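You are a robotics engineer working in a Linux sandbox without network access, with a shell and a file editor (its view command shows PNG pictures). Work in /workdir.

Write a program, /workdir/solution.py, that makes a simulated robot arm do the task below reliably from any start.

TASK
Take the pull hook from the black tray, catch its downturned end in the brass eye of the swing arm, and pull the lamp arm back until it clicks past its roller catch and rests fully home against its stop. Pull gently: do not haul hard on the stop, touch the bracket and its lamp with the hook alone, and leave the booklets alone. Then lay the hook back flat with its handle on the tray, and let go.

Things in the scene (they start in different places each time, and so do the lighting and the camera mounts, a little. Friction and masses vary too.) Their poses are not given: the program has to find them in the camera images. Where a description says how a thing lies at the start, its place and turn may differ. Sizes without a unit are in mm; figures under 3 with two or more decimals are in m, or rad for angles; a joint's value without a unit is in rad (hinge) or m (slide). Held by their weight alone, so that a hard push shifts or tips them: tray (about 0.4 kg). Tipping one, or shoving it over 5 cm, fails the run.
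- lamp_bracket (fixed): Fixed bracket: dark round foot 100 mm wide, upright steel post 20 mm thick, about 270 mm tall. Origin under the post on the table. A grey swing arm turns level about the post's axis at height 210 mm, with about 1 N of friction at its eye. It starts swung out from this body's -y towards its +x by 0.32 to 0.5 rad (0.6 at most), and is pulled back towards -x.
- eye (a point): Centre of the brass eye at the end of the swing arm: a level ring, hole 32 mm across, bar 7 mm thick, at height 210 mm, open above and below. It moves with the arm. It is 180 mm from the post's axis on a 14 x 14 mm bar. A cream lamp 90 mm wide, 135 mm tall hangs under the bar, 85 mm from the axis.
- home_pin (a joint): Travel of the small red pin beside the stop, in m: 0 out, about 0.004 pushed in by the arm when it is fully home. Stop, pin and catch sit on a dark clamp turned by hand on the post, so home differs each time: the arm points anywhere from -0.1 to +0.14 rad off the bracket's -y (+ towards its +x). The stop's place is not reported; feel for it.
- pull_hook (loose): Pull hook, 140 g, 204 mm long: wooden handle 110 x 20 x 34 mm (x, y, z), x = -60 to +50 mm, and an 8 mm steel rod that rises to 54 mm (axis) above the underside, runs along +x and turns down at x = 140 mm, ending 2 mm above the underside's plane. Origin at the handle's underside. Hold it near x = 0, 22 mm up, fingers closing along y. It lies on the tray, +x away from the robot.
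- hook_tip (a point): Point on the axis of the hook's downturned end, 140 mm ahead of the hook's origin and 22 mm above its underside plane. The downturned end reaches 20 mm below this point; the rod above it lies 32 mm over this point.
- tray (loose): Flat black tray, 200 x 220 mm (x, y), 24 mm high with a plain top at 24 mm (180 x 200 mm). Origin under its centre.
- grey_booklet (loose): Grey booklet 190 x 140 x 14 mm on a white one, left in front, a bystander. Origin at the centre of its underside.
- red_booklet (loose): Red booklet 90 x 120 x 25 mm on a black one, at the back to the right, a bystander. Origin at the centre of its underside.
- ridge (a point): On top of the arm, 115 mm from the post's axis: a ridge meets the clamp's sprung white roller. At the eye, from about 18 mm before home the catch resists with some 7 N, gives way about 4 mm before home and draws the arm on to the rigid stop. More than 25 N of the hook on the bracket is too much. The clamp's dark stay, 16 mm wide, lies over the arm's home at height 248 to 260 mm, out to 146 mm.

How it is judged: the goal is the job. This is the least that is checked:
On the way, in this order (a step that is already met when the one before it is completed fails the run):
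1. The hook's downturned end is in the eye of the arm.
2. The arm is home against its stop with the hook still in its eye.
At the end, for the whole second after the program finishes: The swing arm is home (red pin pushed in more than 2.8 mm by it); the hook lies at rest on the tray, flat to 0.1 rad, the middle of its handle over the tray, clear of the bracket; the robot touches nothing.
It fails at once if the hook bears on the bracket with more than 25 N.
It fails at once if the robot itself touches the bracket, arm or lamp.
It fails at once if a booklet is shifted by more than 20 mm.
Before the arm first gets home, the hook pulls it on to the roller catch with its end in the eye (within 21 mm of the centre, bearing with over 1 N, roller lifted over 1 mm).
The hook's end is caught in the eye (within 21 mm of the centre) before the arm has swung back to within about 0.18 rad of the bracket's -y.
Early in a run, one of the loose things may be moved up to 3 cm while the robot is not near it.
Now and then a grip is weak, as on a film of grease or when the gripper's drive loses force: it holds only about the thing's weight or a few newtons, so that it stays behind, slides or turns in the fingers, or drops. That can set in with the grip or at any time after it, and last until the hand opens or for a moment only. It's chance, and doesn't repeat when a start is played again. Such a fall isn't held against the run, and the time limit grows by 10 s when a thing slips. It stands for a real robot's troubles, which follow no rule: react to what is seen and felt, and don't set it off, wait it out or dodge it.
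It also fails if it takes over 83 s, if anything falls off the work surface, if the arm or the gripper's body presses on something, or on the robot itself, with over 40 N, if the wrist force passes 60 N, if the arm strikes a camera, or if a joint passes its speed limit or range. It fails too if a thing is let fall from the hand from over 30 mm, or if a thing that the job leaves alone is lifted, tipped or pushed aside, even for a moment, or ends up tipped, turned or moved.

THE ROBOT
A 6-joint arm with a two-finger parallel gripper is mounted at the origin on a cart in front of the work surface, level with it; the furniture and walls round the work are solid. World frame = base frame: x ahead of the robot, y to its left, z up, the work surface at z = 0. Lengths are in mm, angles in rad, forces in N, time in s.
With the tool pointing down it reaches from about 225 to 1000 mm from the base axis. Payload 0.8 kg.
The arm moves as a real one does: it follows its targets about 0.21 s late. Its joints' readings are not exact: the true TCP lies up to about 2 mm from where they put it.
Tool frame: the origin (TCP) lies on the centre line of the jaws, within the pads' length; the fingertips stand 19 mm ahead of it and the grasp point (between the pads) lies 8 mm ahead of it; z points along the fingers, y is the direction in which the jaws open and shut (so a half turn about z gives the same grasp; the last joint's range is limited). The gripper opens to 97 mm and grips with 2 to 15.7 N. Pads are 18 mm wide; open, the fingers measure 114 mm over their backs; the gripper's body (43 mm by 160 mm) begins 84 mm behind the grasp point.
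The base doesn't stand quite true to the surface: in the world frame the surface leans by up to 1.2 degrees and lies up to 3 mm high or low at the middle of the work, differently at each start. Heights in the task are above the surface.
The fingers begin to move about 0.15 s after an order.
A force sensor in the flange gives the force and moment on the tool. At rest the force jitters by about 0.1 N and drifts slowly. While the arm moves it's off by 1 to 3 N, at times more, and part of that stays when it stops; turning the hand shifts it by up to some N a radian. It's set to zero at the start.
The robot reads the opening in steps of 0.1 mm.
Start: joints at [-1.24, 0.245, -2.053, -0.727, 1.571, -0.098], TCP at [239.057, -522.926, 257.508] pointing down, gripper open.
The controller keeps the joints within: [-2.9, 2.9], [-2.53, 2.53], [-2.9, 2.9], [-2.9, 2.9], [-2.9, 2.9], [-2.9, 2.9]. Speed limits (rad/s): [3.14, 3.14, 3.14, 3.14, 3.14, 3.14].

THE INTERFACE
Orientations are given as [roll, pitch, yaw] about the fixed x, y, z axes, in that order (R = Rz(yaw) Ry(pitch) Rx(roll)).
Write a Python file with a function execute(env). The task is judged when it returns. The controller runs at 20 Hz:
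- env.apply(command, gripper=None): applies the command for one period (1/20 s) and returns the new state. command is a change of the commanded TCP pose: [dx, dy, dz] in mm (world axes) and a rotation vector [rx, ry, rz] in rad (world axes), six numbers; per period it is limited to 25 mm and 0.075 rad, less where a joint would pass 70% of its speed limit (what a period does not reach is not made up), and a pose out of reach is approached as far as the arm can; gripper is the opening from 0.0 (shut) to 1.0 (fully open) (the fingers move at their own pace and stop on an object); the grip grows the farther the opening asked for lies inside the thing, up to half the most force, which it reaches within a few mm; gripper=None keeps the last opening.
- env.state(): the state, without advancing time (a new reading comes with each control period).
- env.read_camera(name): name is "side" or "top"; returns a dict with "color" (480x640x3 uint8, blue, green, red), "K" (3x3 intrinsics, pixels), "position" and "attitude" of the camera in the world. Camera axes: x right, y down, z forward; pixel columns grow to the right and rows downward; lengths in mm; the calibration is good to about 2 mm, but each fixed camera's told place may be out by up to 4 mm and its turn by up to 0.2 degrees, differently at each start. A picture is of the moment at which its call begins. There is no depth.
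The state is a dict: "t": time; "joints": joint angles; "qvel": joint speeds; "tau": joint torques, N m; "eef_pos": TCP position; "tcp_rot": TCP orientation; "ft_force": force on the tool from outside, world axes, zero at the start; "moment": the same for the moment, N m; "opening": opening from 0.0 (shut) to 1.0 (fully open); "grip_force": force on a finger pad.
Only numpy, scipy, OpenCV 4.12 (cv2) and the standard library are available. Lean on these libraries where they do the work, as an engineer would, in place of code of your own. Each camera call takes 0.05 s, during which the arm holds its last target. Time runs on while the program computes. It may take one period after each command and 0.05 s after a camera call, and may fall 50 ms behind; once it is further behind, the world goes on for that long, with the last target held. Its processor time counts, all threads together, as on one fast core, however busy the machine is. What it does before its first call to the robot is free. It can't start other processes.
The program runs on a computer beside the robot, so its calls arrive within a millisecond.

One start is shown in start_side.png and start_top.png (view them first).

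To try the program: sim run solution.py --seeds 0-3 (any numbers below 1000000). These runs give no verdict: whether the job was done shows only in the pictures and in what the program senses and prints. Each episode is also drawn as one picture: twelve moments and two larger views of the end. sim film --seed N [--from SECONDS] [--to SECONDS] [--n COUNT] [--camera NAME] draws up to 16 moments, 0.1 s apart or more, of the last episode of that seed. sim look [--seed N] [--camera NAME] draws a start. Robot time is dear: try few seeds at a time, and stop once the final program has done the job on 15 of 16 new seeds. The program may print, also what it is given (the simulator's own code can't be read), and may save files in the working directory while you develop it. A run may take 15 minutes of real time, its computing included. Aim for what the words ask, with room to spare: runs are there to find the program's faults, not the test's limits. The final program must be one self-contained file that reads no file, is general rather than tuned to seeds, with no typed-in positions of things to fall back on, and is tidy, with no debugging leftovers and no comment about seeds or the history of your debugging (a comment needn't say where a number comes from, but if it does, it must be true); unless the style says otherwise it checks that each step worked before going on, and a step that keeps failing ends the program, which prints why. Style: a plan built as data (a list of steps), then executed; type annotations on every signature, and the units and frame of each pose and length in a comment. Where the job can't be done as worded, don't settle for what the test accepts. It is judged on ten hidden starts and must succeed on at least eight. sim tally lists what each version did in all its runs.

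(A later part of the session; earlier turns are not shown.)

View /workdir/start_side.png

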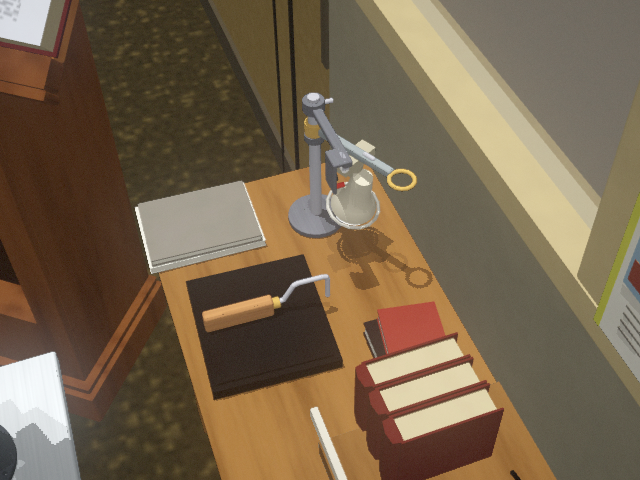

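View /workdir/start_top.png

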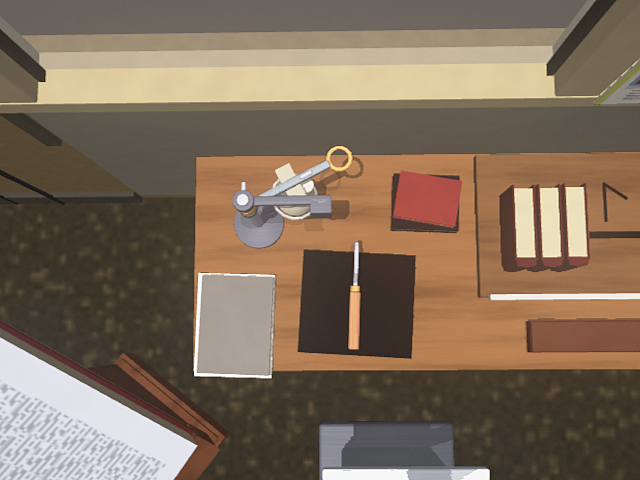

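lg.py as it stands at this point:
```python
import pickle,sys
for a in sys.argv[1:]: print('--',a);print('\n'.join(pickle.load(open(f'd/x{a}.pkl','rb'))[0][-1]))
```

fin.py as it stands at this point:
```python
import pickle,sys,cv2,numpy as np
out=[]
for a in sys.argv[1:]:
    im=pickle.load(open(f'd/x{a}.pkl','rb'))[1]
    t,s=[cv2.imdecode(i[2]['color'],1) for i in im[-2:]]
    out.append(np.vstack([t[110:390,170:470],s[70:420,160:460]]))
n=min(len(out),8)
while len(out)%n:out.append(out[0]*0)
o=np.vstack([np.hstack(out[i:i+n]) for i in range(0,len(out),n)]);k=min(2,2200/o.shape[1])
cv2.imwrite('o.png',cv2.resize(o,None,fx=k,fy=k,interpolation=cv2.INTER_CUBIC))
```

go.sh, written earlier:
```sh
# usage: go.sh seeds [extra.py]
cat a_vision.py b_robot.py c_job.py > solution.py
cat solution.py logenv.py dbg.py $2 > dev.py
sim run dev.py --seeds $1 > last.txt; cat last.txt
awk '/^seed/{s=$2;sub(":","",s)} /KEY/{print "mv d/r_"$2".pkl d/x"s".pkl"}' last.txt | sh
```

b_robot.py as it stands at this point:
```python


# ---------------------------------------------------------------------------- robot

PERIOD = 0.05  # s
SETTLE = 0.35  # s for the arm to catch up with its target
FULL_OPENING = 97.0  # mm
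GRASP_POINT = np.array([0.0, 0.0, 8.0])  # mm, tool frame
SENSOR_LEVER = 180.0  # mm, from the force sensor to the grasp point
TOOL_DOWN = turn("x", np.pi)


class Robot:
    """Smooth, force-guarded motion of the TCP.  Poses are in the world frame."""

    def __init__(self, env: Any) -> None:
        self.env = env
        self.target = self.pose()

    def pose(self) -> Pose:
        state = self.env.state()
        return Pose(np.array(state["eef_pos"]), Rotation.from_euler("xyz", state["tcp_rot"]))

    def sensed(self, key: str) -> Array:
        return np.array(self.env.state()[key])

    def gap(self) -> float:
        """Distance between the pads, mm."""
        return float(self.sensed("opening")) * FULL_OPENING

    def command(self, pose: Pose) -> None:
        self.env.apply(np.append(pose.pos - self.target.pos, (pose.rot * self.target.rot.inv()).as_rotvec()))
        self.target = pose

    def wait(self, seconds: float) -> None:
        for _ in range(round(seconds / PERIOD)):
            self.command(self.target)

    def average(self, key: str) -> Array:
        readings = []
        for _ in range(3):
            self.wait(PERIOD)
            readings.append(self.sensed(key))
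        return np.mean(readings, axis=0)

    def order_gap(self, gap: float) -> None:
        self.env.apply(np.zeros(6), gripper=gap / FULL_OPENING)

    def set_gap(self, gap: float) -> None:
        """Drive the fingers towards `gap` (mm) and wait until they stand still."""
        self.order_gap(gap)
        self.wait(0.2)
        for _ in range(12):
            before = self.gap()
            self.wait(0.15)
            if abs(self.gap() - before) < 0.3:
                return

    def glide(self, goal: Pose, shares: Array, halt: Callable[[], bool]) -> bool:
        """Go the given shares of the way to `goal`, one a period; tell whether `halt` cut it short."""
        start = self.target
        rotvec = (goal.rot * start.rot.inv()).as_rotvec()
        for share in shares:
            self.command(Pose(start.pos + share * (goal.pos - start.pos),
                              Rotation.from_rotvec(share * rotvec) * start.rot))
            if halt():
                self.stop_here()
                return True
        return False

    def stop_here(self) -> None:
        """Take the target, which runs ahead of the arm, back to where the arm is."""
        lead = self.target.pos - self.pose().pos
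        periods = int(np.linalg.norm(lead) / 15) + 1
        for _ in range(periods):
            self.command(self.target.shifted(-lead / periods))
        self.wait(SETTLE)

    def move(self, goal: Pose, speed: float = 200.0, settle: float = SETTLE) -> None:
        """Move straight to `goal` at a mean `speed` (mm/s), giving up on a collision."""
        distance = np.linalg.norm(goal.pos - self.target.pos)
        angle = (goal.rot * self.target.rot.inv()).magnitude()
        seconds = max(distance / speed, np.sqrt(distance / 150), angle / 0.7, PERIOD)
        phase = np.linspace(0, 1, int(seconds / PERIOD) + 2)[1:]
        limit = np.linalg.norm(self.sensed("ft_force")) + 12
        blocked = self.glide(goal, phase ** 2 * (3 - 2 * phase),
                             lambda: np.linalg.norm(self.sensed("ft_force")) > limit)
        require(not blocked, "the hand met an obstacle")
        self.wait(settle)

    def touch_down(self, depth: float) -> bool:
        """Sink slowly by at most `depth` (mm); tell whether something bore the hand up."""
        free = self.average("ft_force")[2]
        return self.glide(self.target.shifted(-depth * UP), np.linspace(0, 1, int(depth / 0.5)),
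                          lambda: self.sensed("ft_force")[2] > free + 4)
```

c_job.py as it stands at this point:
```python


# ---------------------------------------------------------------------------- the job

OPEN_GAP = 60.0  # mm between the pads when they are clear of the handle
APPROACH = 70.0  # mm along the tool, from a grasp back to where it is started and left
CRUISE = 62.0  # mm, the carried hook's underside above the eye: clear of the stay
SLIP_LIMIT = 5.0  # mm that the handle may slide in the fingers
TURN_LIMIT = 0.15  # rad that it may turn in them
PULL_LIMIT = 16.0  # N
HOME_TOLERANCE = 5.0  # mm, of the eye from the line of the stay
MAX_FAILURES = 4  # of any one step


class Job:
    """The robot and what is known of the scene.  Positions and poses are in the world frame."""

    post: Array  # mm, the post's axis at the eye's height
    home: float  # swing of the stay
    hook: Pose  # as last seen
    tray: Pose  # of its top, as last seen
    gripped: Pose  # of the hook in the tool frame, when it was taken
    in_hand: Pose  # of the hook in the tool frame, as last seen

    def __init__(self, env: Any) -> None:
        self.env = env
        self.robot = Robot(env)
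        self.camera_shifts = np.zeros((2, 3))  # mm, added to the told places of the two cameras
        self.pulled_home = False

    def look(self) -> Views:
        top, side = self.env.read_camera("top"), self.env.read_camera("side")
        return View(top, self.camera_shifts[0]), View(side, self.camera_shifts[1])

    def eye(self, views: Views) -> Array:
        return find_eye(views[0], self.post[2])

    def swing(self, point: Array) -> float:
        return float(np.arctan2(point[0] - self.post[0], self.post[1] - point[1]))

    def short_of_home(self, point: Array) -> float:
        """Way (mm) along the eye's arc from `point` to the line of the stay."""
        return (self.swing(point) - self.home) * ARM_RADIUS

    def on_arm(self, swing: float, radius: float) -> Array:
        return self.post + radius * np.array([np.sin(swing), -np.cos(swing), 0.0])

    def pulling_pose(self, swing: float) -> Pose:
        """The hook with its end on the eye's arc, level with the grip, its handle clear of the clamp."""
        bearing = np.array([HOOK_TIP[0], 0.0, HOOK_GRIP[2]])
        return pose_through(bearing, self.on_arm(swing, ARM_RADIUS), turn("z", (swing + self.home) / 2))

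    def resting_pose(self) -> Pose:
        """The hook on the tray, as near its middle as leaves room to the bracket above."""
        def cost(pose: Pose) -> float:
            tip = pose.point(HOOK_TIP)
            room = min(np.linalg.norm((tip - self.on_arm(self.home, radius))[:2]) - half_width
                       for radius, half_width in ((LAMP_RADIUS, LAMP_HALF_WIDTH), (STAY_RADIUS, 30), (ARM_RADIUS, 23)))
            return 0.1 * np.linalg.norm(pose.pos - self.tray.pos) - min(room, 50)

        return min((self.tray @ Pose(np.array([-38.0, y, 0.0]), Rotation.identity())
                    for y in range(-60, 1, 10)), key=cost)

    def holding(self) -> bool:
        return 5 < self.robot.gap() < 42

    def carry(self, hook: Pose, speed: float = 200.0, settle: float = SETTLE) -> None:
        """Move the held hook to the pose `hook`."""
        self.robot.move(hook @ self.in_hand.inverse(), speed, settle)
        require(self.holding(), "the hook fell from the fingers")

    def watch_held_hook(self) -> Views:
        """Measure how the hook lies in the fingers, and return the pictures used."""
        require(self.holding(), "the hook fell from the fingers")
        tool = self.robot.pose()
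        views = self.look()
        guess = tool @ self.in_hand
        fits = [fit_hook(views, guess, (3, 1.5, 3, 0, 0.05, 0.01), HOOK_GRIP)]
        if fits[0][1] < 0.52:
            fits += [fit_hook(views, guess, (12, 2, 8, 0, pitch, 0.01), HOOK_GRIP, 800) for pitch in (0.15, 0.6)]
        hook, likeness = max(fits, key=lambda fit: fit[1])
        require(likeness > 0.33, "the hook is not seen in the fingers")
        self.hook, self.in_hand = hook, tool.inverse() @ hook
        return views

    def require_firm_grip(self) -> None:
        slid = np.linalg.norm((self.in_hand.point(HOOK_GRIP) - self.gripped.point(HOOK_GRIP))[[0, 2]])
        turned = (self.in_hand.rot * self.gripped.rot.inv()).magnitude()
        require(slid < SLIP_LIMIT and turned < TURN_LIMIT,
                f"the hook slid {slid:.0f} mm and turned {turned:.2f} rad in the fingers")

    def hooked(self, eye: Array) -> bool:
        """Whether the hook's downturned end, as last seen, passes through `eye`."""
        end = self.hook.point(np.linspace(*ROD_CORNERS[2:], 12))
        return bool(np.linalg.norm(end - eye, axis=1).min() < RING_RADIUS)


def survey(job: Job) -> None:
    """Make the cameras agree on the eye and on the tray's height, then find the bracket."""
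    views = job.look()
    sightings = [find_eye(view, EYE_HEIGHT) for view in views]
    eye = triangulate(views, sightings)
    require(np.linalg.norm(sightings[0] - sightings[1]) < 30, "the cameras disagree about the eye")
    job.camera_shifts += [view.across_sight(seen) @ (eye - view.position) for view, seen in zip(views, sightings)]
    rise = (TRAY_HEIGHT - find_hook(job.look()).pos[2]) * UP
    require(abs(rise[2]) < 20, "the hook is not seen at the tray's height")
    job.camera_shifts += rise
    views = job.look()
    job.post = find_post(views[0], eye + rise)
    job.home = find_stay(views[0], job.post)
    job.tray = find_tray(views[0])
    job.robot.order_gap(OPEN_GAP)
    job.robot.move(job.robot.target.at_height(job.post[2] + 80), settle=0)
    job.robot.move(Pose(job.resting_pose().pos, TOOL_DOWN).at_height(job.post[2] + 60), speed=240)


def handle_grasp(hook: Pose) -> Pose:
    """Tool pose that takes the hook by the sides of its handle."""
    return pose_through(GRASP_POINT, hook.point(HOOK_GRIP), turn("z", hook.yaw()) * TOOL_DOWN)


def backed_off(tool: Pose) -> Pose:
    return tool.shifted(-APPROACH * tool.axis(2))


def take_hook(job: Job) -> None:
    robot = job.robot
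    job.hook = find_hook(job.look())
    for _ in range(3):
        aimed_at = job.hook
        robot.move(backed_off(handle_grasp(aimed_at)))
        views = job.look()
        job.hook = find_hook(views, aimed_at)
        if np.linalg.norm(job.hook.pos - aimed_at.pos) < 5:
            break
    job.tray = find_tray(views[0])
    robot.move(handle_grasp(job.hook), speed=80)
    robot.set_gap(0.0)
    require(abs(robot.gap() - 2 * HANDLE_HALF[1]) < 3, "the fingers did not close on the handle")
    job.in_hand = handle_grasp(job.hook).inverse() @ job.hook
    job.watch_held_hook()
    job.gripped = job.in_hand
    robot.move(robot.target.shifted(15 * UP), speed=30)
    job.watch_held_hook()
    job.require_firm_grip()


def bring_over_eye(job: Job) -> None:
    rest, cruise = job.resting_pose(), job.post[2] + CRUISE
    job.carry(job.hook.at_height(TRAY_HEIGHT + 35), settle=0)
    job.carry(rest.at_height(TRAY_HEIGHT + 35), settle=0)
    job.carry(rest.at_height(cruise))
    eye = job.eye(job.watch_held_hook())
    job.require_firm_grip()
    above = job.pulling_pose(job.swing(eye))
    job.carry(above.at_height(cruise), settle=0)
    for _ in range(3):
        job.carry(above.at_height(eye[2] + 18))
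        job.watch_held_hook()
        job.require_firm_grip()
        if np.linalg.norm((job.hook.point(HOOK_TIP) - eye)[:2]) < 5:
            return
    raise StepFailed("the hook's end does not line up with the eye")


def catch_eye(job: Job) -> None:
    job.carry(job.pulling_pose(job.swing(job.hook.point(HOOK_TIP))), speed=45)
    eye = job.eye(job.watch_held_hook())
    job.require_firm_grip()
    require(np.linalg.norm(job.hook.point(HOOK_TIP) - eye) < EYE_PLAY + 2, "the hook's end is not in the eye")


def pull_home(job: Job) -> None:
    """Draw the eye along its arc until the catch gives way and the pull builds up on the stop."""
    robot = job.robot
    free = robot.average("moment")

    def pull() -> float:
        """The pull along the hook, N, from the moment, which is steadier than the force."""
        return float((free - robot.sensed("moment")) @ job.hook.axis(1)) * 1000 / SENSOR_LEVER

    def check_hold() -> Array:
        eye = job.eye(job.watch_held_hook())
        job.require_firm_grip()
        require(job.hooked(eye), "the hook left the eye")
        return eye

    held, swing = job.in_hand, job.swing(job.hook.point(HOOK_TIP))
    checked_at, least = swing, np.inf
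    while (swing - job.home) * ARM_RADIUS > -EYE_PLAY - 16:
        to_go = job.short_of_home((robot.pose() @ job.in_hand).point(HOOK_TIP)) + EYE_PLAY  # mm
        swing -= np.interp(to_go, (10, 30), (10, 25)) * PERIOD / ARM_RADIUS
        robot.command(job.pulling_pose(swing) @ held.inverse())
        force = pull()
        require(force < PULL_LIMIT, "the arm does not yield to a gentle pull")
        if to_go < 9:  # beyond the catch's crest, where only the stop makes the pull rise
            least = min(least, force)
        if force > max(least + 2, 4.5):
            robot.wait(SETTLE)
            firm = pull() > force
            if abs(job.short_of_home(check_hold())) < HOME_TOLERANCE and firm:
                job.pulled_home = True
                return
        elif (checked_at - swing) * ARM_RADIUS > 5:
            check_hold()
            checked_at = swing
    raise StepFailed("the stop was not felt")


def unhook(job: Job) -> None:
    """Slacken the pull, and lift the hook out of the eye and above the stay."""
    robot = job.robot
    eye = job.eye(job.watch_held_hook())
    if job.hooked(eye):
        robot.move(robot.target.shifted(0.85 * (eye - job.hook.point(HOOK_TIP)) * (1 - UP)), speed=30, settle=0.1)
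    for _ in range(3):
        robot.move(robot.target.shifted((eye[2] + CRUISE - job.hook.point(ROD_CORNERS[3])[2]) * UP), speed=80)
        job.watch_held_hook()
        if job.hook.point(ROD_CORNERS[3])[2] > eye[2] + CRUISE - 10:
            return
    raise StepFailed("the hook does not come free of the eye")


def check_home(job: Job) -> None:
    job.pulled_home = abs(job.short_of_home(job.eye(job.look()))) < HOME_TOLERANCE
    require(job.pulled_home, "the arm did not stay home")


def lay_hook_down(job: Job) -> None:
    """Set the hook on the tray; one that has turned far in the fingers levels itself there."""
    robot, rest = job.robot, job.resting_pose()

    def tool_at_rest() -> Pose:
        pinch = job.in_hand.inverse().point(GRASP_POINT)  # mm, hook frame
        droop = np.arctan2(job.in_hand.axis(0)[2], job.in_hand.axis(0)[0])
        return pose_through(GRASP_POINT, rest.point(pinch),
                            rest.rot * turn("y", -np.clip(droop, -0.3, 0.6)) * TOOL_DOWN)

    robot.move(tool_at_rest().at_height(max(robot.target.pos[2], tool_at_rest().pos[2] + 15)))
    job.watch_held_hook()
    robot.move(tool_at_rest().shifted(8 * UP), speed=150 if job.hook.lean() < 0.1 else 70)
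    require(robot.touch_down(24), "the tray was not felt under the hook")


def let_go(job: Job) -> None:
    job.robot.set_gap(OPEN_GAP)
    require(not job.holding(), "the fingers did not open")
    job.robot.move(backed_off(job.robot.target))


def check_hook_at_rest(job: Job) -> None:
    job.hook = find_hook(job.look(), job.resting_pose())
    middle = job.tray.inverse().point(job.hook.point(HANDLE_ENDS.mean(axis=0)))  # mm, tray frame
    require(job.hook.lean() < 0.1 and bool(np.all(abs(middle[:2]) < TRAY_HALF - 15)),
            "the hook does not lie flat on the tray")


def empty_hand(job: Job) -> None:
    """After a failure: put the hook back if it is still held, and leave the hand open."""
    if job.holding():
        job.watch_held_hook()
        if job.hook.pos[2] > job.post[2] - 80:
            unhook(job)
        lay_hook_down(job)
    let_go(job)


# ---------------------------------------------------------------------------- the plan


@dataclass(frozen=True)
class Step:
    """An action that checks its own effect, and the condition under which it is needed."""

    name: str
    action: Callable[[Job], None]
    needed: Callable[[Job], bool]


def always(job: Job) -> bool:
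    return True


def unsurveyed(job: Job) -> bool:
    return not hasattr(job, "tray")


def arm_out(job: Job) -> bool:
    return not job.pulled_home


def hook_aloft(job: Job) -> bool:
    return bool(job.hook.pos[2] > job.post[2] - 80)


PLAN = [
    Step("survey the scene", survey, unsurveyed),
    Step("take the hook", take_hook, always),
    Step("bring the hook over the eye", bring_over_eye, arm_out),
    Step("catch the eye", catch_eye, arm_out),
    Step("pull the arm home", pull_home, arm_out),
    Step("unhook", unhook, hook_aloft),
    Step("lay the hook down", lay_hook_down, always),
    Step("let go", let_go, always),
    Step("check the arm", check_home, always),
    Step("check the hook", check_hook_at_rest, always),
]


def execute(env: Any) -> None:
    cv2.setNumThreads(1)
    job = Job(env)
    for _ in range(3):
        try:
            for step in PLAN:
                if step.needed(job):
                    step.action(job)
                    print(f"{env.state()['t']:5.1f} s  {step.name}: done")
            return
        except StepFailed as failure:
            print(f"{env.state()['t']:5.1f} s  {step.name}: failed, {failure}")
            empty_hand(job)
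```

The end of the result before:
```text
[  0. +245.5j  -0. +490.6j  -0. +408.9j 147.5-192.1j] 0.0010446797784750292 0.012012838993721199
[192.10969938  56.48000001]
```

```bash
cd /workdir; cat > b_robot.py <<'E'


# ---------------------------------------------------------------------------- robot

PERIOD = 0.05  # s
SETTLE = 0.35  # s for the arm to catch up with its target
FULL_OPENING = 97.0  # mm
GRASP_POINT = np.array([0.0, 0.0, 8.0])  # mm, tool frame
SENSOR_LEVER = 180.0  # mm, from the force sensor to the grasp point
TOOL_DOWN = turn("x", np.pi)
MAX_TWIST = 2.75  # rad that the tool may be turned away from the arm's plane

# Balls that stand for the fingers, gripper body and wrist: x, y, z, radius; mm, tool frame.
FINGER_BALLS = np.array([(0, y, z, 10) for y in (-35, 35) for z in (5, -25, -55)], float)
BODY_BALLS = np.array([(0, y, z, 28) for y in (-60, -20, 20, 60) for z in (-94, -135)] + [(0, 0, -192, 40)], float)
WRIST_LINK, WRIST_RADIUS = 148.0, 45.0  # mm, from the last ball to the forearm's end joint, and that joint's size


def between(start: Pose, goal: Pose, shares: Array, pivot: Array = GRASP_POINT) -> list[Pose]:
    """Tool poses at `shares` of the way along which `pivot` (mm, tool frame) goes straight."""
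    rotvec = (goal.rot * start.rot.inv()).as_rotvec()
    first, last = start.point(pivot), goal.point(pivot)
    return [pose_through(pivot, first + share * (last - first), Rotation.from_rotvec(share * rotvec) * start.rot)
            for share in shares]


def hand_balls(tool: Pose) -> tuple[Array, Array]:
    """Centres (mm, world) and radii (mm) of the balls that stand for the hand, fingers first."""
    balls = np.vstack([FINGER_BALLS, BODY_BALLS])
    centres = tool.point(balls[:, :3])
    link = np.cross(np.cross(UP, centres[-1]), tool.axis(2))
    joint = centres[-1] + WRIST_LINK * link / np.linalg.norm(link)
    return np.vstack([centres, joint]), np.append(balls[:, 3], WRIST_RADIUS)


class Robot:
    """Smooth, force-guarded motion of the TCP.  Poses are in the world frame."""

    def __init__(self, env: Any) -> None:
        self.env = env
        self.target = self.pose()

    def pose(self) -> Pose:
        state = self.env.state()
        return Pose(np.array(state["eef_pos"]), Rotation.from_euler("xyz", state["tcp_rot"]))

    def sensed(self, key: str) -> Array:
        return np.array(self.env.state()[key])

    def gap(self) -> float:
        """Distance between the pads, mm."""
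        return float(self.sensed("opening")) * FULL_OPENING

    def command(self, pose: Pose) -> None:
        self.env.apply(np.append(pose.pos - self.target.pos, (pose.rot * self.target.rot.inv()).as_rotvec()))
        self.target = pose

    def wait(self, seconds: float) -> None:
        for _ in range(round(seconds / PERIOD)):
            self.command(self.target)

    def average(self, key: str) -> Array:
        readings = []
        for _ in range(3):
            self.wait(PERIOD)
            readings.append(self.sensed(key))
        return np.mean(readings, axis=0)

    def order_gap(self, gap: float) -> None:
        """Start the fingers towards `gap` (mm)."""
        self.env.apply(np.zeros(6), gripper=gap / FULL_OPENING)

    def set_gap(self, gap: float) -> None:
        """Drive the fingers towards `gap` (mm) and wait until they stand still."""
        self.order_gap(gap)
        self.wait(0.2)
        for _ in range(12):
            before = self.gap()
            self.wait(0.15)
            if abs(self.gap() - before) < 0.3:
                return

    def follow(self, path: Sequence[Pose], halt: Callable[[], bool]) -> bool:
        """Go through `path`, a pose a period; tell whether `halt` cut it short."""
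        for pose in path:
            self.command(pose)
            if halt():
                return True
        return False

    def stop_here(self) -> None:
        """Take the target, which runs ahead of the arm, back to where the arm is."""
        here = self.pose()
        periods = 1 + int(max(np.linalg.norm(self.target.pos - here.pos) / 15,
                              (self.target.rot * here.rot.inv()).magnitude() / 0.06))
        for pose in between(self.target, here, np.arange(1, periods + 1) / periods):
            self.command(pose)
        self.wait(0.15)

    def move(self, goal: Pose, speed: float = 200.0, settle: float = SETTLE, pivot: Array = GRASP_POINT) -> None:
        """Move to `goal` at a mean `speed` (mm/s), giving up on a collision."""
        distance = np.linalg.norm(goal.pos - self.target.pos)
        angle = (goal.rot * self.target.rot.inv()).magnitude()
        seconds = max(distance / speed, np.sqrt(distance / 150), angle / 0.8)
        phase = np.linspace(0, 1, int(seconds / PERIOD) + 2)[1:]
        limit = np.linalg.norm(self.sensed("ft_force")) + 12  # N
        if self.follow(between(self.target, goal, phase ** 2 * (3 - 2 * phase), pivot),
                       lambda: np.linalg.norm(self.sensed("ft_force")) > limit):
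            self.stop_here()
            raise StepFailed("the hand met an obstacle")
        self.wait(settle)

    def touch_down(self, depth: float) -> bool:
        """Sink by at most `depth` (mm) until lightly borne up; tell whether that happened."""
        free = self.average("ft_force")[2]  # N
        if not self.follow([self.target.shifted(-sunk * UP) for sunk in np.arange(0.4, depth, 0.4)],
                           lambda: self.sensed("ft_force")[2] > free + 4):
            return False
        self.stop_here()
        self.follow([self.target.shifted(risen * UP) for risen in np.arange(0.3, 2.5, 0.3)],
                    lambda: self.sensed("ft_force")[2] < free + 6)
        return True
E
cat > c_job.py <<'E'


# ---------------------------------------------------------------------------- the job

OPEN_GAP = 60.0  # mm between the pads when they are clear of the handle
APPROACH = 70.0  # mm along the tool, from a grasp back to where it is started and left
CRUISE = 62.0  # mm, the carried hook's underside above the eye: clear of the stay
LOW_THINGS = 45.0  # mm, world z that the wrist and the gripper's body stay above
RIGHT_LIMIT = -190.0  # mm, world y that the hand stays to the left of if it can
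ROOM = 20.0  # mm that the hand keeps from obstacles if it can
SLIP_LIMIT = 5.5  # mm that the handle may slide in the fingers
TURN_LIMIT = 0.15  # rad that it may turn in them
PULL_LIMIT = 16.0  # N
HOME_TOLERANCE = 5.0  # mm, of the eye from the line of the stay
ROLL_LEAN = 0.6  # rad that the tool leans when it takes a fallen hook by its end
MAX_FAILURES = 4  # of any one step


class Job:
    """The robot and what is known of the scene.  Positions and poses are in the world frame."""

    post: Array  # mm, the post's axis at the eye's height
    home: float  # rad, swing of the stay
    eye: Array  # mm, as last seen
    hook: Pose  # as last seen
    tray: Pose  # of its top, as last seen
    taken_at: Pose  # of the tool, when it took the hook
    gripped: Pose  # of the hook in the tool frame, when it was taken
    in_hand: Pose  # of the hook in the tool frame, as last seen

    def __init__(self, env: Any) -> None:
        self.env = env
        self.robot = Robot(env)
        self.camera_shifts = np.zeros((2, 3))  # mm, added to the told places of the two cameras
        self.surveyed = False
        self.pulled_home = False

    def look(self) -> Views:
        top, side = self.env.read_camera("top"), self.env.read_camera("side")
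        return View(top, self.camera_shifts[0]), View(side, self.camera_shifts[1])

    def see_eye(self, views: Views) -> None:
        self.eye = find_eye(views[0], self.post[2])

    def see_held_hook(self) -> Views:
        """Measure how the hook lies in the fingers, and return the pictures used."""
        require(holding(self), "the hook fell from the fingers")
        tool = self.robot.pose()
        views = self.look()
        guess = tool @ self.in_hand
        fits = [fit_hook(views, guess, (3, 1.5, 3, 0, 0.05, 0), HOOK_GRIP)]
        if fits[0][1] < 0.45:
            fits += [fit_hook(views, guess, (12, 2, 8, 0, pitch, 0), HOOK_GRIP, 600) for pitch in (0.15, 0.6)]
        hook, likeness = max(fits, key=lambda fit: fit[1])
        require(likeness > 0.3, "the hook is not seen in the fingers")
        self.hook, self.in_hand = hook, tool.inverse() @ hook
        return views

    def check_grip(self) -> Views:
        """Make sure that the hook lies in the fingers as it was taken; return the pictures used."""
        views = self.see_held_hook()
        slid = np.linalg.norm((self.in_hand.point(HOOK_GRIP) - self.gripped.point(HOOK_GRIP))[[0, 2]])
        turned = (self.in_hand.rot * self.gripped.rot.inv()).magnitude()
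        require(slid < SLIP_LIMIT and turned < TURN_LIMIT,
                f"the hook slid {slid:.0f} mm and turned {turned:.2f} rad in the fingers")
        return views

    def carry(self, hook: Pose, speed: float = 200.0, settle: float = SETTLE) -> None:
        """Move the held hook to the pose `hook`, its end going straight at `speed` (mm/s)."""
        self.robot.move(hook @ self.in_hand.inverse(), speed, settle, self.in_hand.point(HOOK_TIP))
        require(holding(self), "the hook fell from the fingers")

    def swing(self, point: Array) -> float:
        return float(np.arctan2(point[0] - self.post[0], self.post[1] - point[1]))

    def short_of_home(self, point: Array) -> float:
        """Way (mm) along the eye's arc from `point` to the line of the stay."""
        return (self.swing(point) - self.home) * ARM_RADIUS

    def on_arm(self, swing: float, radius: float) -> Array:
        return self.post + radius * np.array([np.sin(swing), -np.cos(swing), 0.0])

    def bracket_parts(self) -> Array:
        """Upright cylinders that stand for the bracket: x, y, radius, bottom, top; mm, world."""
        swing = self.swing(self.eye)
        parts = [(self.post, 22, 0, POST_HEIGHT),
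                 (self.on_arm(swing, LAMP_RADIUS), LAMP_HALF_WIDTH, 65, 205),
                 (self.on_arm(swing, 140), 15, 203, 222),  # bar
                 (self.eye, 23, 206, 214),
                 (self.on_arm(self.home - 0.08, 128), 26, 190, 260)]  # stop and catch
        parts += [(self.on_arm(self.home, radius), 12, 248, 260) for radius in (40, 65, 90)]  # stay
        return np.array([(*centre[:2], *size) for centre, *size in parts])

    def room(self, path: Sequence[Pose]) -> float:
        """Least distance (mm) of the hand from the bracket and the things below, along `path`."""
        x, y, radius, bottom, top = self.bracket_parts().T[:, :, None]
        least = np.inf
        for tool in path:
            centres, radii = hand_balls(tool)
            beside = np.hypot(centres[:, 0] - x, centres[:, 1] - y) - radius
            over = np.maximum(bottom - centres[:, 2], centres[:, 2] - top)
            least = min(least, (np.hypot(beside.clip(0), over.clip(0)) - radii).min(),
                        (centres[:, 2] - radii)[len(FINGER_BALLS):].min() - LOW_THINGS)
        return float(least)

    def crowding(self, path: Sequence[Pose]) -> float:
        """How much room (mm) the hand lacks along `path`."""
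        rightmost = min((centres[:, 1] - radii).min() for centres, radii in map(hand_balls, path))
        return max(ROOM - self.room(path), 0) + 0.3 * max(RIGHT_LIMIT - rightmost, 0)

    def pulling_pose(self, swing: float) -> Pose:
        """The hook with its end on the eye's arc, level with the grip, its handle clear of the clamp."""
        bearing = np.array([HOOK_TIP[0], 0.0, HOOK_GRIP[2]])  # mm, hook frame
        return pose_through(bearing, self.on_arm(swing, ARM_RADIUS), turn("z", (swing + self.home) / 2))

    def resting_pose(self) -> Pose:
        """The hook on the tray, as near its middle as leaves room to the bracket above."""
        x, y, radius = self.bracket_parts().T[:3]

        def cost(pose: Pose) -> float:
            tip = pose.point(HOOK_TIP)
            room = (np.hypot(tip[0] - x, tip[1] - y) - radius).min()
            return float(0.1 * np.linalg.norm(pose.pos - self.tray.pos) - min(room, 50))

        return min((self.tray @ Pose(np.array([-38.0, aside, 0.0]), Rotation.identity())
                    for aside in range(-60, 1, 10)), key=cost)

    def waiting_pose(self) -> Pose:
        """The tool a little above the tray, from where it goes to the hook."""
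        return Pose(self.resting_pose().pos + 100 * UP, TOOL_DOWN)


# ---------------------------------------------------------------------------- conditions


def always(job: Job) -> bool:
    return True


def unsurveyed(job: Job) -> bool:
    return not job.surveyed


def arm_out(job: Job) -> bool:
    return not job.pulled_home


def holding(job: Job) -> bool:
    """Whether the fingers are shut on the sides of the handle."""
    return abs(job.robot.gap() - 2 * HANDLE_HALF[1]) < 5


def hooked(job: Job) -> bool:
    """Whether the hook's downturned end, as last seen, passes through the eye."""
    end = job.hook.point(np.linspace(*ROD_CORNERS[2:], 12))
    return bool(np.linalg.norm(end - job.eye, axis=1).min() < RING_RADIUS)


def to_be_hooked(job: Job) -> bool:
    return arm_out(job) and not hooked(job)


def held_at_eye(job: Job) -> bool:
    return holding(job) and bool(np.linalg.norm(job.hook.point(HOOK_TIP) - job.eye) < CRUISE)


def barely_lifted(job: Job) -> bool:
    return holding(job) and bool(np.linalg.norm(job.robot.target.pos - job.taken_at.pos) < 25)


def on_its_side(job: Job) -> bool:
    return bool(abs(job.hook.axis(1)[2]) > 0.7)


def at_rest(job: Job) -> bool:
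    middle = job.tray.inverse().point(job.hook.point(HANDLE_ENDS.mean(axis=0)))  # mm, tray frame
    return job.hook.lean() < 0.1 and bool(np.all(abs(middle[:2]) < TRAY_HALF - 15))


def unfinished(job: Job) -> bool:
    return arm_out(job) or not at_rest(job)


# ---------------------------------------------------------------------------- actions


def survey(job: Job) -> None:
    """Make the cameras agree on the eye and on the tray's height, then find bracket and tray."""
    views = job.look()
    sightings = [find_eye(view, EYE_HEIGHT) for view in views]
    require(np.linalg.norm(sightings[0] - sightings[1]) < 30, "the cameras disagree about the eye")
    eye = triangulate(views, sightings)
    job.camera_shifts += [view.across_sight(seen) @ (eye - view.position) for view, seen in zip(views, sightings)]
    hook = find_hook(job.look())
    rise = (TRAY_HEIGHT - hook.pos[2]) * UP
    require(abs(rise[2]) < 22, "the hook is not seen at the tray's height")
    job.camera_shifts += rise
    job.eye, job.hook = eye + rise, hook.shifted(rise)
    top, _ = job.look()
    job.post = find_post(top, job.eye)
    job.home = find_stay(top, job.post)
    job.tray = find_tray(top)
    job.surveyed = True


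def stand_back(job: Job) -> None:
    """Go, above the things on the table, to where the hand hides nothing from the cameras."""
    robot = job.robot
    goal = job.waiting_pose().shifted(np.array([-120.0, 0.0, 0.0]))
    far = abs(goal.pos[1] - robot.target.pos[1]) > 300
    height = job.post[2] + CRUISE if far else max(robot.target.pos[2], goal.pos[2])
    robot.order_gap(OPEN_GAP)
    robot.move(goal.at_height(height), speed=240, settle=0)


def locate_hook(job: Job) -> None:
    """Find the loose hook, and wait until it lies or hangs still."""
    for _ in range(8):
        before = job.hook
        views = job.look()
        job.see_eye(views)
        job.hook = find_hook(views, before, job.eye)
        if np.linalg.norm(job.hook.point(HOOK_GRIP) - before.point(HOOK_GRIP)) < 5:
            job.tray = find_tray(views[0])
            return
    raise StepFailed("the hook does not come to rest")


def backed_off(tool: Pose) -> Pose:
    return tool.shifted(-APPROACH * tool.axis(2))


def handle_grasp(job: Job) -> Pose:
    """Tool pose at the handle, as square to it as the room round the hand allows."""
    hook, waiting = job.hook, job.waiting_pose()
    if hooked(job):  # a hanging hook lets the fingers twist it
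        heading = np.arctan2(-hook.axis(1)[0], hook.axis(1)[1])
        twists = np.arange(-0.6, 0.61, 0.2)
    else:
        heading, twists = hook.yaw(), [0.0]
    bearing = np.arctan2(hook.pos[1], hook.pos[0])
    slope = -np.arcsin(hook.axis(0)[2])
    leans = np.arange(-0.9, 0.91, 0.15)
    best = (np.inf, [])
    for misfit, twist, lean in sorted((8 * abs(twist) + 4 * abs(lean - slope), twist, lean)
                                      for twist, lean in product(twists, leans)):
        if misfit > best[0]:
            break
        yaw = np.clip(heading + twist, bearing - MAX_TWIST, bearing + MAX_TWIST)
        grasp = pose_through(GRASP_POINT, hook.point(HOOK_GRIP), turn("z", yaw) * turn("y", lean) * TOOL_DOWN)
        path = (between(waiting, backed_off(grasp), np.linspace(0.4, 1, 4))
                + between(backed_off(grasp), grasp, np.linspace(0.25, 1, 4)))
        best = min(best, (misfit + job.crowding(path), path), key=lambda option: option[0])
    require(job.room(best[1]) > 4, "the hook lies too near the bracket to be taken")
    return best[1][-1]


def reach_for_handle(job: Job) -> Pose:
    """Bring the open hand before the handle, looking again on the way; return the grasp."""
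    for _ in range(3):
        aimed_at = job.hook
        job.robot.move(backed_off(handle_grasp(job)), settle=0.15)
        job.hook = find_hook(job.look(), aimed_at, job.eye if hooked(job) else None)
        if np.linalg.norm(job.hook.point(HOOK_GRIP) - aimed_at.point(HOOK_GRIP)) < 8:
            return handle_grasp(job)
        job.tray = find_tray(job.look()[0])
    raise StepFailed("the hook keeps moving")


def come_over_tray(job: Job) -> None:
    job.robot.move(job.waiting_pose(), settle=0)


def pinch_low(robot: Robot, grasp: Pose) -> None:
    """Shut the fingers at `grasp` with their tips just off the surface, which is found by touch."""
    robot.move(grasp.shifted(10 * UP), speed=80)
    if robot.touch_down(20):
        robot.move(robot.target.shifted(1.5 * UP), settle=0)
    robot.set_gap(0.0)


def rolling_move(hook: Pose) -> tuple[Pose, Pose, Array]:
    """Tool poses before and after standing `hook` up by its end, and the pivot (mm, tool frame)."""
    side = np.sign(hook.axis(1)[2])
    heading = turn("z", hook.yaw())
    across = turn("z", -np.copysign(np.pi / 2, hook.yaw())) * TOOL_DOWN
    start = pose_through(GRASP_POINT, hook.point(HOOK_TIP) + 5 * UP, heading * turn("x", side * ROLL_LEAN) * across)
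    edge = hook.point(np.array([0.0, -side * HANDLE_HALF[1], 0.0]))
    pivot = start.inverse().point(edge)
    return start, pose_through(pivot, edge, heading * turn("x", side * (ROLL_LEAN - np.pi / 2)) * across), pivot


def fetch_fallen_hook(job: Job) -> None:
    """Lay a hook that has fallen on its side where the hand has room to stand it up."""
    robot = job.robot
    side = np.sign(job.hook.axis(1)[2])

    def cost(hook: Pose) -> float:
        start, end, pivot = rolling_move(hook)
        overhang = (abs(job.tray.inverse().point(hook.point(HOOK_TIP))[:2]) - TRAY_HALF + 25).clip(0).sum()
        return (job.crowding([backed_off(start), *between(start, end, np.linspace(0, 1, 3), pivot)])
                + overhang + 2 * abs(hook.yaw()) + 0.02 * abs(hook.pos[1] - job.tray.pos[1]))

    place = min((job.tray @ Pose(np.array([-68.0, aside, HANDLE_HALF[1]]), turn("z", yaw) * turn("x", side * np.pi / 2))
                 for aside, yaw in product(range(-60, 61, 20), np.arange(-0.9, 0.91, 0.3))), key=cost)
    grasp = reach_for_handle(job)
    pinch_low(robot, grasp)
    require(abs(robot.gap() - 2 * HANDLE_HALF[2]) < 6, "the fingers did not shut on the fallen handle")
    closing = grasp.axis(1) * np.sign(grasp.axis(1) @ job.hook.axis(2))
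    squared = Rotation.align_vectors([closing], [job.hook.axis(2)])[0] * job.hook.rot
    release = place @ pose_through(HOOK_GRIP, grasp.point(GRASP_POINT), squared).inverse() @ grasp
    robot.move(robot.target.shifted(25 * UP), settle=0)
    robot.move(backed_off(robot.target), settle=0)
    robot.move(release.at_height(job.waiting_pose().pos[2]), settle=0)
    require(robot.gap() > HANDLE_HALF[2], "the hook fell from the fingers")
    robot.move(release.shifted(10 * UP))
    require(robot.touch_down(26), "the tray was not felt under the hook")
    let_go(job)
    job.hook = find_hook(job.look(), place)


def stand_hook_up(job: Job) -> None:
    """Roll the hook from its side on to its underside, holding it by its downturned end."""
    robot = job.robot
    start, end, pivot = rolling_move(job.hook.at_height(TRAY_HEIGHT + HANDLE_HALF[1]))
    above, after = start.shifted(45 * UP), end.shifted(-30 * end.axis(2))
    require(job.room([above, *between(start, end, np.linspace(0, 1, 6), pivot), after]) > 4,
            "there is no room to stand the hook up")
    robot.order_gap(OPEN_GAP / 2)
    robot.move(above, settle=0)
    pinch_low(robot, start)
    require(4 < robot.gap() < 13, "the fingers did not shut on the hook's end")
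    robot.move(end.shifted(robot.target.pos - start.pos + UP), pivot=pivot)
    robot.set_gap(OPEN_GAP / 2)
    robot.move(after, settle=0)
    robot.move(after.shifted(50 * UP), settle=0)
    robot.order_gap(OPEN_GAP)
    robot.move(job.waiting_pose())
    job.hook = find_hook(job.look(), end @ start.inverse() @ job.hook)
    require(not on_its_side(job), "the hook fell back on its side")


def take_hook(job: Job) -> None:
    robot = job.robot
    job.taken_at = reach_for_handle(job)
    robot.move(job.taken_at, speed=80)
    robot.set_gap(0.0)
    require(holding(job), "the fingers did not shut on the handle")
    along = (job.taken_at.inverse() @ job.hook).axis(0)  # tool frame; the pads leave only the pitch free
    job.in_hand = pose_through(HOOK_GRIP, GRASP_POINT, TOOL_DOWN * turn("y", np.arctan2(along[2], along[0])))
    if hooked(job):
        swing = job.swing(job.eye)
        job.carry(pose_through(HOOK_TIP, job.eye, turn("z", swing + 0.25)), speed=70)
    job.see_held_hook()
    job.gripped = job.in_hand
    if not hooked(job):
        robot.move(robot.target.shifted(15 * UP), speed=30)
        job.check_grip()


def bring_over_eye(job: Job) -> None:
    rest, cruise = job.resting_pose(), job.post[2] + CRUISE
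    job.carry(job.hook.at_height(LOW_THINGS + 20), settle=0)
    job.carry(rest.at_height(LOW_THINGS + 20), settle=0)
    job.carry(rest.at_height(cruise))
    job.see_eye(job.check_grip())
    above = job.pulling_pose(job.swing(job.eye))
    job.carry(above.at_height(cruise), settle=0)
    for _ in range(3):
        job.carry(above.at_height(job.eye[2] + 18))
        job.check_grip()
        if np.linalg.norm((job.hook.point(HOOK_TIP) - job.eye)[:2]) < 6:
            return
    raise StepFailed("the hook's end does not line up with the eye")


def catch_eye(job: Job) -> None:
    job.carry(job.pulling_pose(job.swing(job.eye)), speed=45)
    job.see_eye(job.check_grip())
    require(np.linalg.norm(job.hook.point(HOOK_TIP) - job.eye) < 17, "the hook's end is not in the eye")


def pull_home(job: Job) -> None:
    """Draw the eye along its arc until the catch gives way and the pull builds up on the stop."""
    robot = job.robot
    free = robot.average("moment")

    def pull() -> float:
        """The pull along the hook, N, from the moment, which is steadier than the force."""
        return float((free - robot.sensed("moment")) @ job.hook.axis(1)) * 1000 / SENSOR_LEVER

    def check_hold() -> None:
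        job.see_eye(job.check_grip())
        require(hooked(job), "the hook left the eye")

    held, swing = job.in_hand, job.swing(job.hook.point(HOOK_TIP))
    checked_at, least = swing, np.inf
    while (swing - job.home) * ARM_RADIUS > -EYE_PLAY - 16:
        to_go = job.short_of_home((robot.pose() @ job.in_hand).point(HOOK_TIP)) + EYE_PLAY  # mm
        speed = np.interp(to_go, (10, 30), (10, 25))  # mm/s
        swing -= speed * PERIOD / ARM_RADIUS
        robot.command(job.pulling_pose(swing) @ held.inverse())
        force = pull()
        require(force < PULL_LIMIT, "the arm does not yield to a gentle pull")
        if to_go < 9:  # beyond the catch's crest, where only the stop makes the pull rise
            least = min(least, force)
        if force > max(least + 2, 4.5):
            robot.wait(SETTLE)
            firm = pull() > force
            check_hold()
            if firm and abs(job.short_of_home(job.eye)) < HOME_TOLERANCE:
                job.pulled_home = True
                return
        elif (checked_at - swing) * ARM_RADIUS > 5:
            check_hold()
            checked_at = swing
    raise StepFailed("the stop was not felt")


def unhook(job: Job) -> None:
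    """Slacken the pull, and lift the hook out of the eye and above the stay."""
    robot = job.robot
    if hooked(job):
        slack = 0.85 * (job.eye - job.hook.point(HOOK_TIP)) * (1 - UP)  # mm, level
        robot.move(robot.target.shifted(slack), speed=30, settle=0.1)
    for _ in range(3):
        robot.move(robot.target.shifted((job.eye[2] + CRUISE - job.hook.point(ROD_CORNERS[3])[2]) * UP), speed=80)
        job.see_held_hook()
        if job.hook.point(ROD_CORNERS[3])[2] > job.eye[2] + CRUISE / 2:
            return
    raise StepFailed("the hook does not come free of the eye")


def lay_hook_down(job: Job) -> None:
    """Set the hook on the tray; one that has turned far in the fingers levels itself there."""
    robot, rest = job.robot, job.resting_pose()

    def tool_at_rest() -> Pose:
        pinch = job.in_hand.inverse().point(GRASP_POINT)  # mm, hook frame
        droop = np.arctan2(job.in_hand.axis(0)[2], job.in_hand.axis(0)[0])
        return pose_through(GRASP_POINT, rest.point(pinch),
                            rest.rot * turn("y", -np.clip(droop, -0.4, 0.6)) * TOOL_DOWN)

    height = max(robot.target.pos[2], tool_at_rest().pos[2] + 30)
    robot.move(robot.target.at_height(height), settle=0)
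    robot.move(pose_through(GRASP_POINT, rest.pos, rest.rot * TOOL_DOWN).at_height(height))
    job.see_held_hook()
    robot.move(tool_at_rest().shifted(6 * UP), speed=150 if job.hook.lean() < 0.5 else 70)
    require(robot.touch_down(24), "the tray was not felt under the hook")


def put_hook_back(job: Job) -> None:
    job.robot.move(job.taken_at.shifted(2 * UP), speed=30)
    job.robot.set_gap(OPEN_GAP)


def let_go(job: Job) -> None:
    job.robot.set_gap(OPEN_GAP)
    require(job.robot.gap() > OPEN_GAP - 10, "the fingers did not open")
    job.robot.move(backed_off(job.robot.target), settle=0.2)


def check_home(job: Job) -> None:
    job.see_eye(job.look())
    job.pulled_home = abs(job.short_of_home(job.eye)) < HOME_TOLERANCE
    require(job.pulled_home, "the arm did not stay home")


def check_hook_at_rest(job: Job) -> None:
    job.hook = find_hook(job.look(), job.resting_pose())
    require(at_rest(job), "the hook does not lie flat on the tray")


# ---------------------------------------------------------------------------- the plan


@dataclass(frozen=True)
class Step:
    """An action, which raises StepFailed unless it worked, and when it is needed."""

    name: str
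    action: Callable[[Job], None]
    needed: Callable[[Job], bool]


PLAN = [
    Step("survey the scene", survey, unsurveyed),
    Step("stand back", stand_back, always),
    Step("locate the hook", locate_hook, always),
    Step("come over the tray", come_over_tray, unfinished),
    Step("fetch the fallen hook", fetch_fallen_hook, on_its_side),
    Step("stand the hook up", stand_hook_up, on_its_side),
    Step("take the hook", take_hook, unfinished),
    Step("bring the hook over the eye", bring_over_eye, to_be_hooked),
    Step("catch the eye", catch_eye, arm_out),
    Step("pull the arm home", pull_home, arm_out),
    Step("unhook", unhook, held_at_eye),
    Step("lay the hook down", lay_hook_down, holding),
    Step("let go", let_go, always),
    Step("check the arm", check_home, always),
    Step("check the hook", check_hook_at_rest, always),
]

# After a failure these steps empty the hand, and the plan starts again.
RECOVERY = [
    Step("put the hook back", put_hook_back, barely_lifted),
    Step("unhook", unhook, held_at_eye),
    Step("lay the hook down", lay_hook_down, holding),
    Step("let go", let_go, always),
]


def execute(env: Any) -> None:
    cv2.setNumThreads(1)
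    job = Job(env)
    failures: Counter[str] = Counter()
    steps = list(PLAN)
    while steps:
        step = steps.pop(0)
        if not step.needed(job):
            continue
        try:
            step.action(job)
        except StepFailed as failure:
            print(f"{env.state()['t']:.1f} s: could not {step.name}: {failure}")
            failures[step.name] += 1
            if failures[step.name] == MAX_FAILURES:
                print(f"Giving up: '{step.name}' keeps failing.")
                return
            steps = (RECOVERY if job.surveyed else []) + PLAN
    print("Done: the arm is home and the hook lies on the tray.")
E
cat >> dbg.py <<'E'
def _wrap(s):
    def a(j):
        _L.append('== %.1f %s'%(j.env.state()['t'],s.name));j.env.phase=(s.name,j.env.state()['t']);s.action(j)
    return Step(s.name,a,s.needed)
PLAN=[_wrap(s) for s in PLAN];RECOVERY=[_wrap(s) for s in RECOVERY]
_hg=handle_grasp
def handle_grasp(j):
    g=_hg(j);_L.append('grasp %s %s room %.0f'%(g.pos,(g.rot*TOOL_DOWN).as_euler('xyz'),j.room([g])));return g
E
cat > drop.py <<'E'

_ap=LogEnv.apply
DROPS={433:('bring the hook over the eye',1.9),459:('catch the eye',.2),414:('pull the arm home',3.),406:('bring the hook over the eye',2.2),453:('pull the arm home',1.7)}
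def _apply(s,c,gripper=None):
    n,T=DROPS[int(s.im[0][2]['position'][0])]
    if s.phase[0]==n and s.e.state()['t']>T+s.phase[1] and not hasattr(s,'dr'):
        s.dr=1
        for i in range(16): _ap(s,np.zeros(6),gripper=22/97 if i<14 else 0.)
    return _ap(s,c,gripper)
LogEnv.apply=_apply
E
sh go.sh 0-2 drop.py; python3 lg.py 0 1 2 | grep -v "short [1-5][0-9]\.[0-9]$"; python3 fin.py 0 1 2
```

View /workdir/o.png

```text
seed 0: stopped at 0.00 s: the program stopped with an error, or used up its computing time (0.0 s)
  peaks (forces smoothed over 0.04 s; joint_speed as a share of its limit): {'wrist_N': 0.0, 'joint_speed': 0.0}
  printed:
    Traceback (most recent call last):
      File "/workdir/dev.py", line 979, in <module>
        _w=Job.watch_held_hook
           ^^^^^^^^^^^^^^^^^^^
    AttributeError: type object 'Job' has no attribute 'watch_held_hook'. Did you mean: 'see_held_hook'?
seed 1: stopped at 0.00 s: the program stopped with an error, or used up its computing time (0.0 s)
  peaks (forces smoothed over 0.04 s; joint_speed as a share of its limit): {'wrist_N': 0.0, 'joint_speed': 0.0}
  printed:
    Traceback (most recent call last):
      File "/workdir/dev.py", line 979, in <module>
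        _w=Job.watch_held_hook
           ^^^^^^^^^^^^^^^^^^^
    AttributeError: type object 'Job' has no attribute 'watch_held_hook'. Did you mean: 'see_held_hook'?
seed 2: stopped at 0.00 s: the program stopped with an error, or used up its computing time (0.0 s)
  peaks (forces smoothed over 0.04 s; joint_speed as a share of its limit): {'wrist_N': 0.0, 'joint_speed': 0.0}
  printed:
    Traceback (most recent call last):
      File "/workdir/dev.py", line 979, in <module>
        _w=Job.watch_held_hook
           ^^^^^^^^^^^^^^^^^^^
    AttributeError: type object 'Job' has no attribute 'watch_held_hook'. Did you mean: 'see_held_hook'?
3 run
-- 0
find [444.76  34.21  25.96] [-0.01 -0.01 -0.21]
   [0.85 0.85]
find [445.54  35.21  22.39] [-0.01 -0.02 -0.22]
   [0.74 0.74]
find [445.18  34.92  22.73] [-0.02 -0.02 -0.21]
   [0.76 0.76 0.75]
7.97 lik [0.73] slid [0. 0. 0.] turn [0. 0. 0.] gf 7.8 tip-eye [-103.06 -129.59 -162.71] short 61.6
8.97 lik [0.73] slid [0.02 0.06 0.14] turn [ 0. -0. -0.] gf 7.8 tip-eye [-103.89 -129.59 -149.25] short 61.6
-- 1
find [472.16  40.9   18.27] [-0.03  0.02  0.07]
   [0.37 0.79 0.8 ]
find [472.07  41.22  23.49] [-0.03  0.01  0.07]
   [0.36 0.36 0.72 0.72]
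find [472.44  41.56  22.95] [-0.02  0.    0.07]
   [0.66 0.37 0.66 0.65]
8.05 lik [0.6] slid [0. 0. 0.] turn [0. 0. 0.] gf 7.8 tip-eye [ -67.32 -104.89 -164.88] short 67.0
9.05 lik [0.6] slid [-0.07  0.67 -2.18] turn [-0.    0.01  0.  ] gf 7.8 tip-eye [ -68.09 -105.57 -147.5 ] short 67.0
11.50 lik [0.61] slid [-0.22  0.52 -4.2 ] turn [-0.    0.01  0.  ] gf 7.8 tip-eye [ -82.7  -140.99   84.54] short 67.0
-- 2
find [442.51  77.72  27.5 ] [ 0.02 -0.02  0.13]
   [0.84 0.84]
find [442.55  77.87  23.9 ] [ 0.02 -0.02  0.13]
   [0.71 0.71]
find [442.06  78.29  22.78] [ 0.02 -0.02  0.13]
   [0.68 0.68 0.68]
8.03 lik [0.61] slid [0. 0. 0.] turn [0. 0. 0.] gf 7.8 tip-eye [-116.76  -67.66 -164.21] short 62.4
9.03 lik [0.6] slid [-0.32  0.    0.36] turn [0. 0. 0.] gf 7.8 tip-eye [-118.07  -67.08 -150.25] short 62.4
11.43 lik [0.65] slid [0.05 0.19 0.35] turn [0. 0. 0.] gf 7.8 tip-eye [-122.96  -66.63   83.61] short 62.4
13.38 lik [0.47] slid [-0.43  0.04 -0.02] turn [ 0.   -0.02  0.  ] gf 7.8 tip-eye [-0.79 -0.93 38.84] short 63.3
14.72 lik [0.44] slid [-0.42  0.3  -0.17] turn [ 0. -0.  0.] gf 7.8 tip-eye [ 0.14 -0.73  6.59] short 62.4
15.43 lik [0.43 0.43 0.43] slid [-0.77  0.17 -0.05] turn [ 0.   -0.01  0.  ] gf 7.8 tip-eye [-3.77 -0.67 -0.  ] short 62.0
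15.78 lik [0.45] slid [-0.96  0.19 -0.2 ] turn [ 0.   -0.01  0.  ] gf 7.8 tip-eye [-6.16 -4.84  2.65] short 62.4
16.13 lik [0.46] slid [-2.27  0.55  0.08] turn [0. 0. 0.] gf 7.8 tip-eye [-12.51  -5.5    3.73] short 60.2
```

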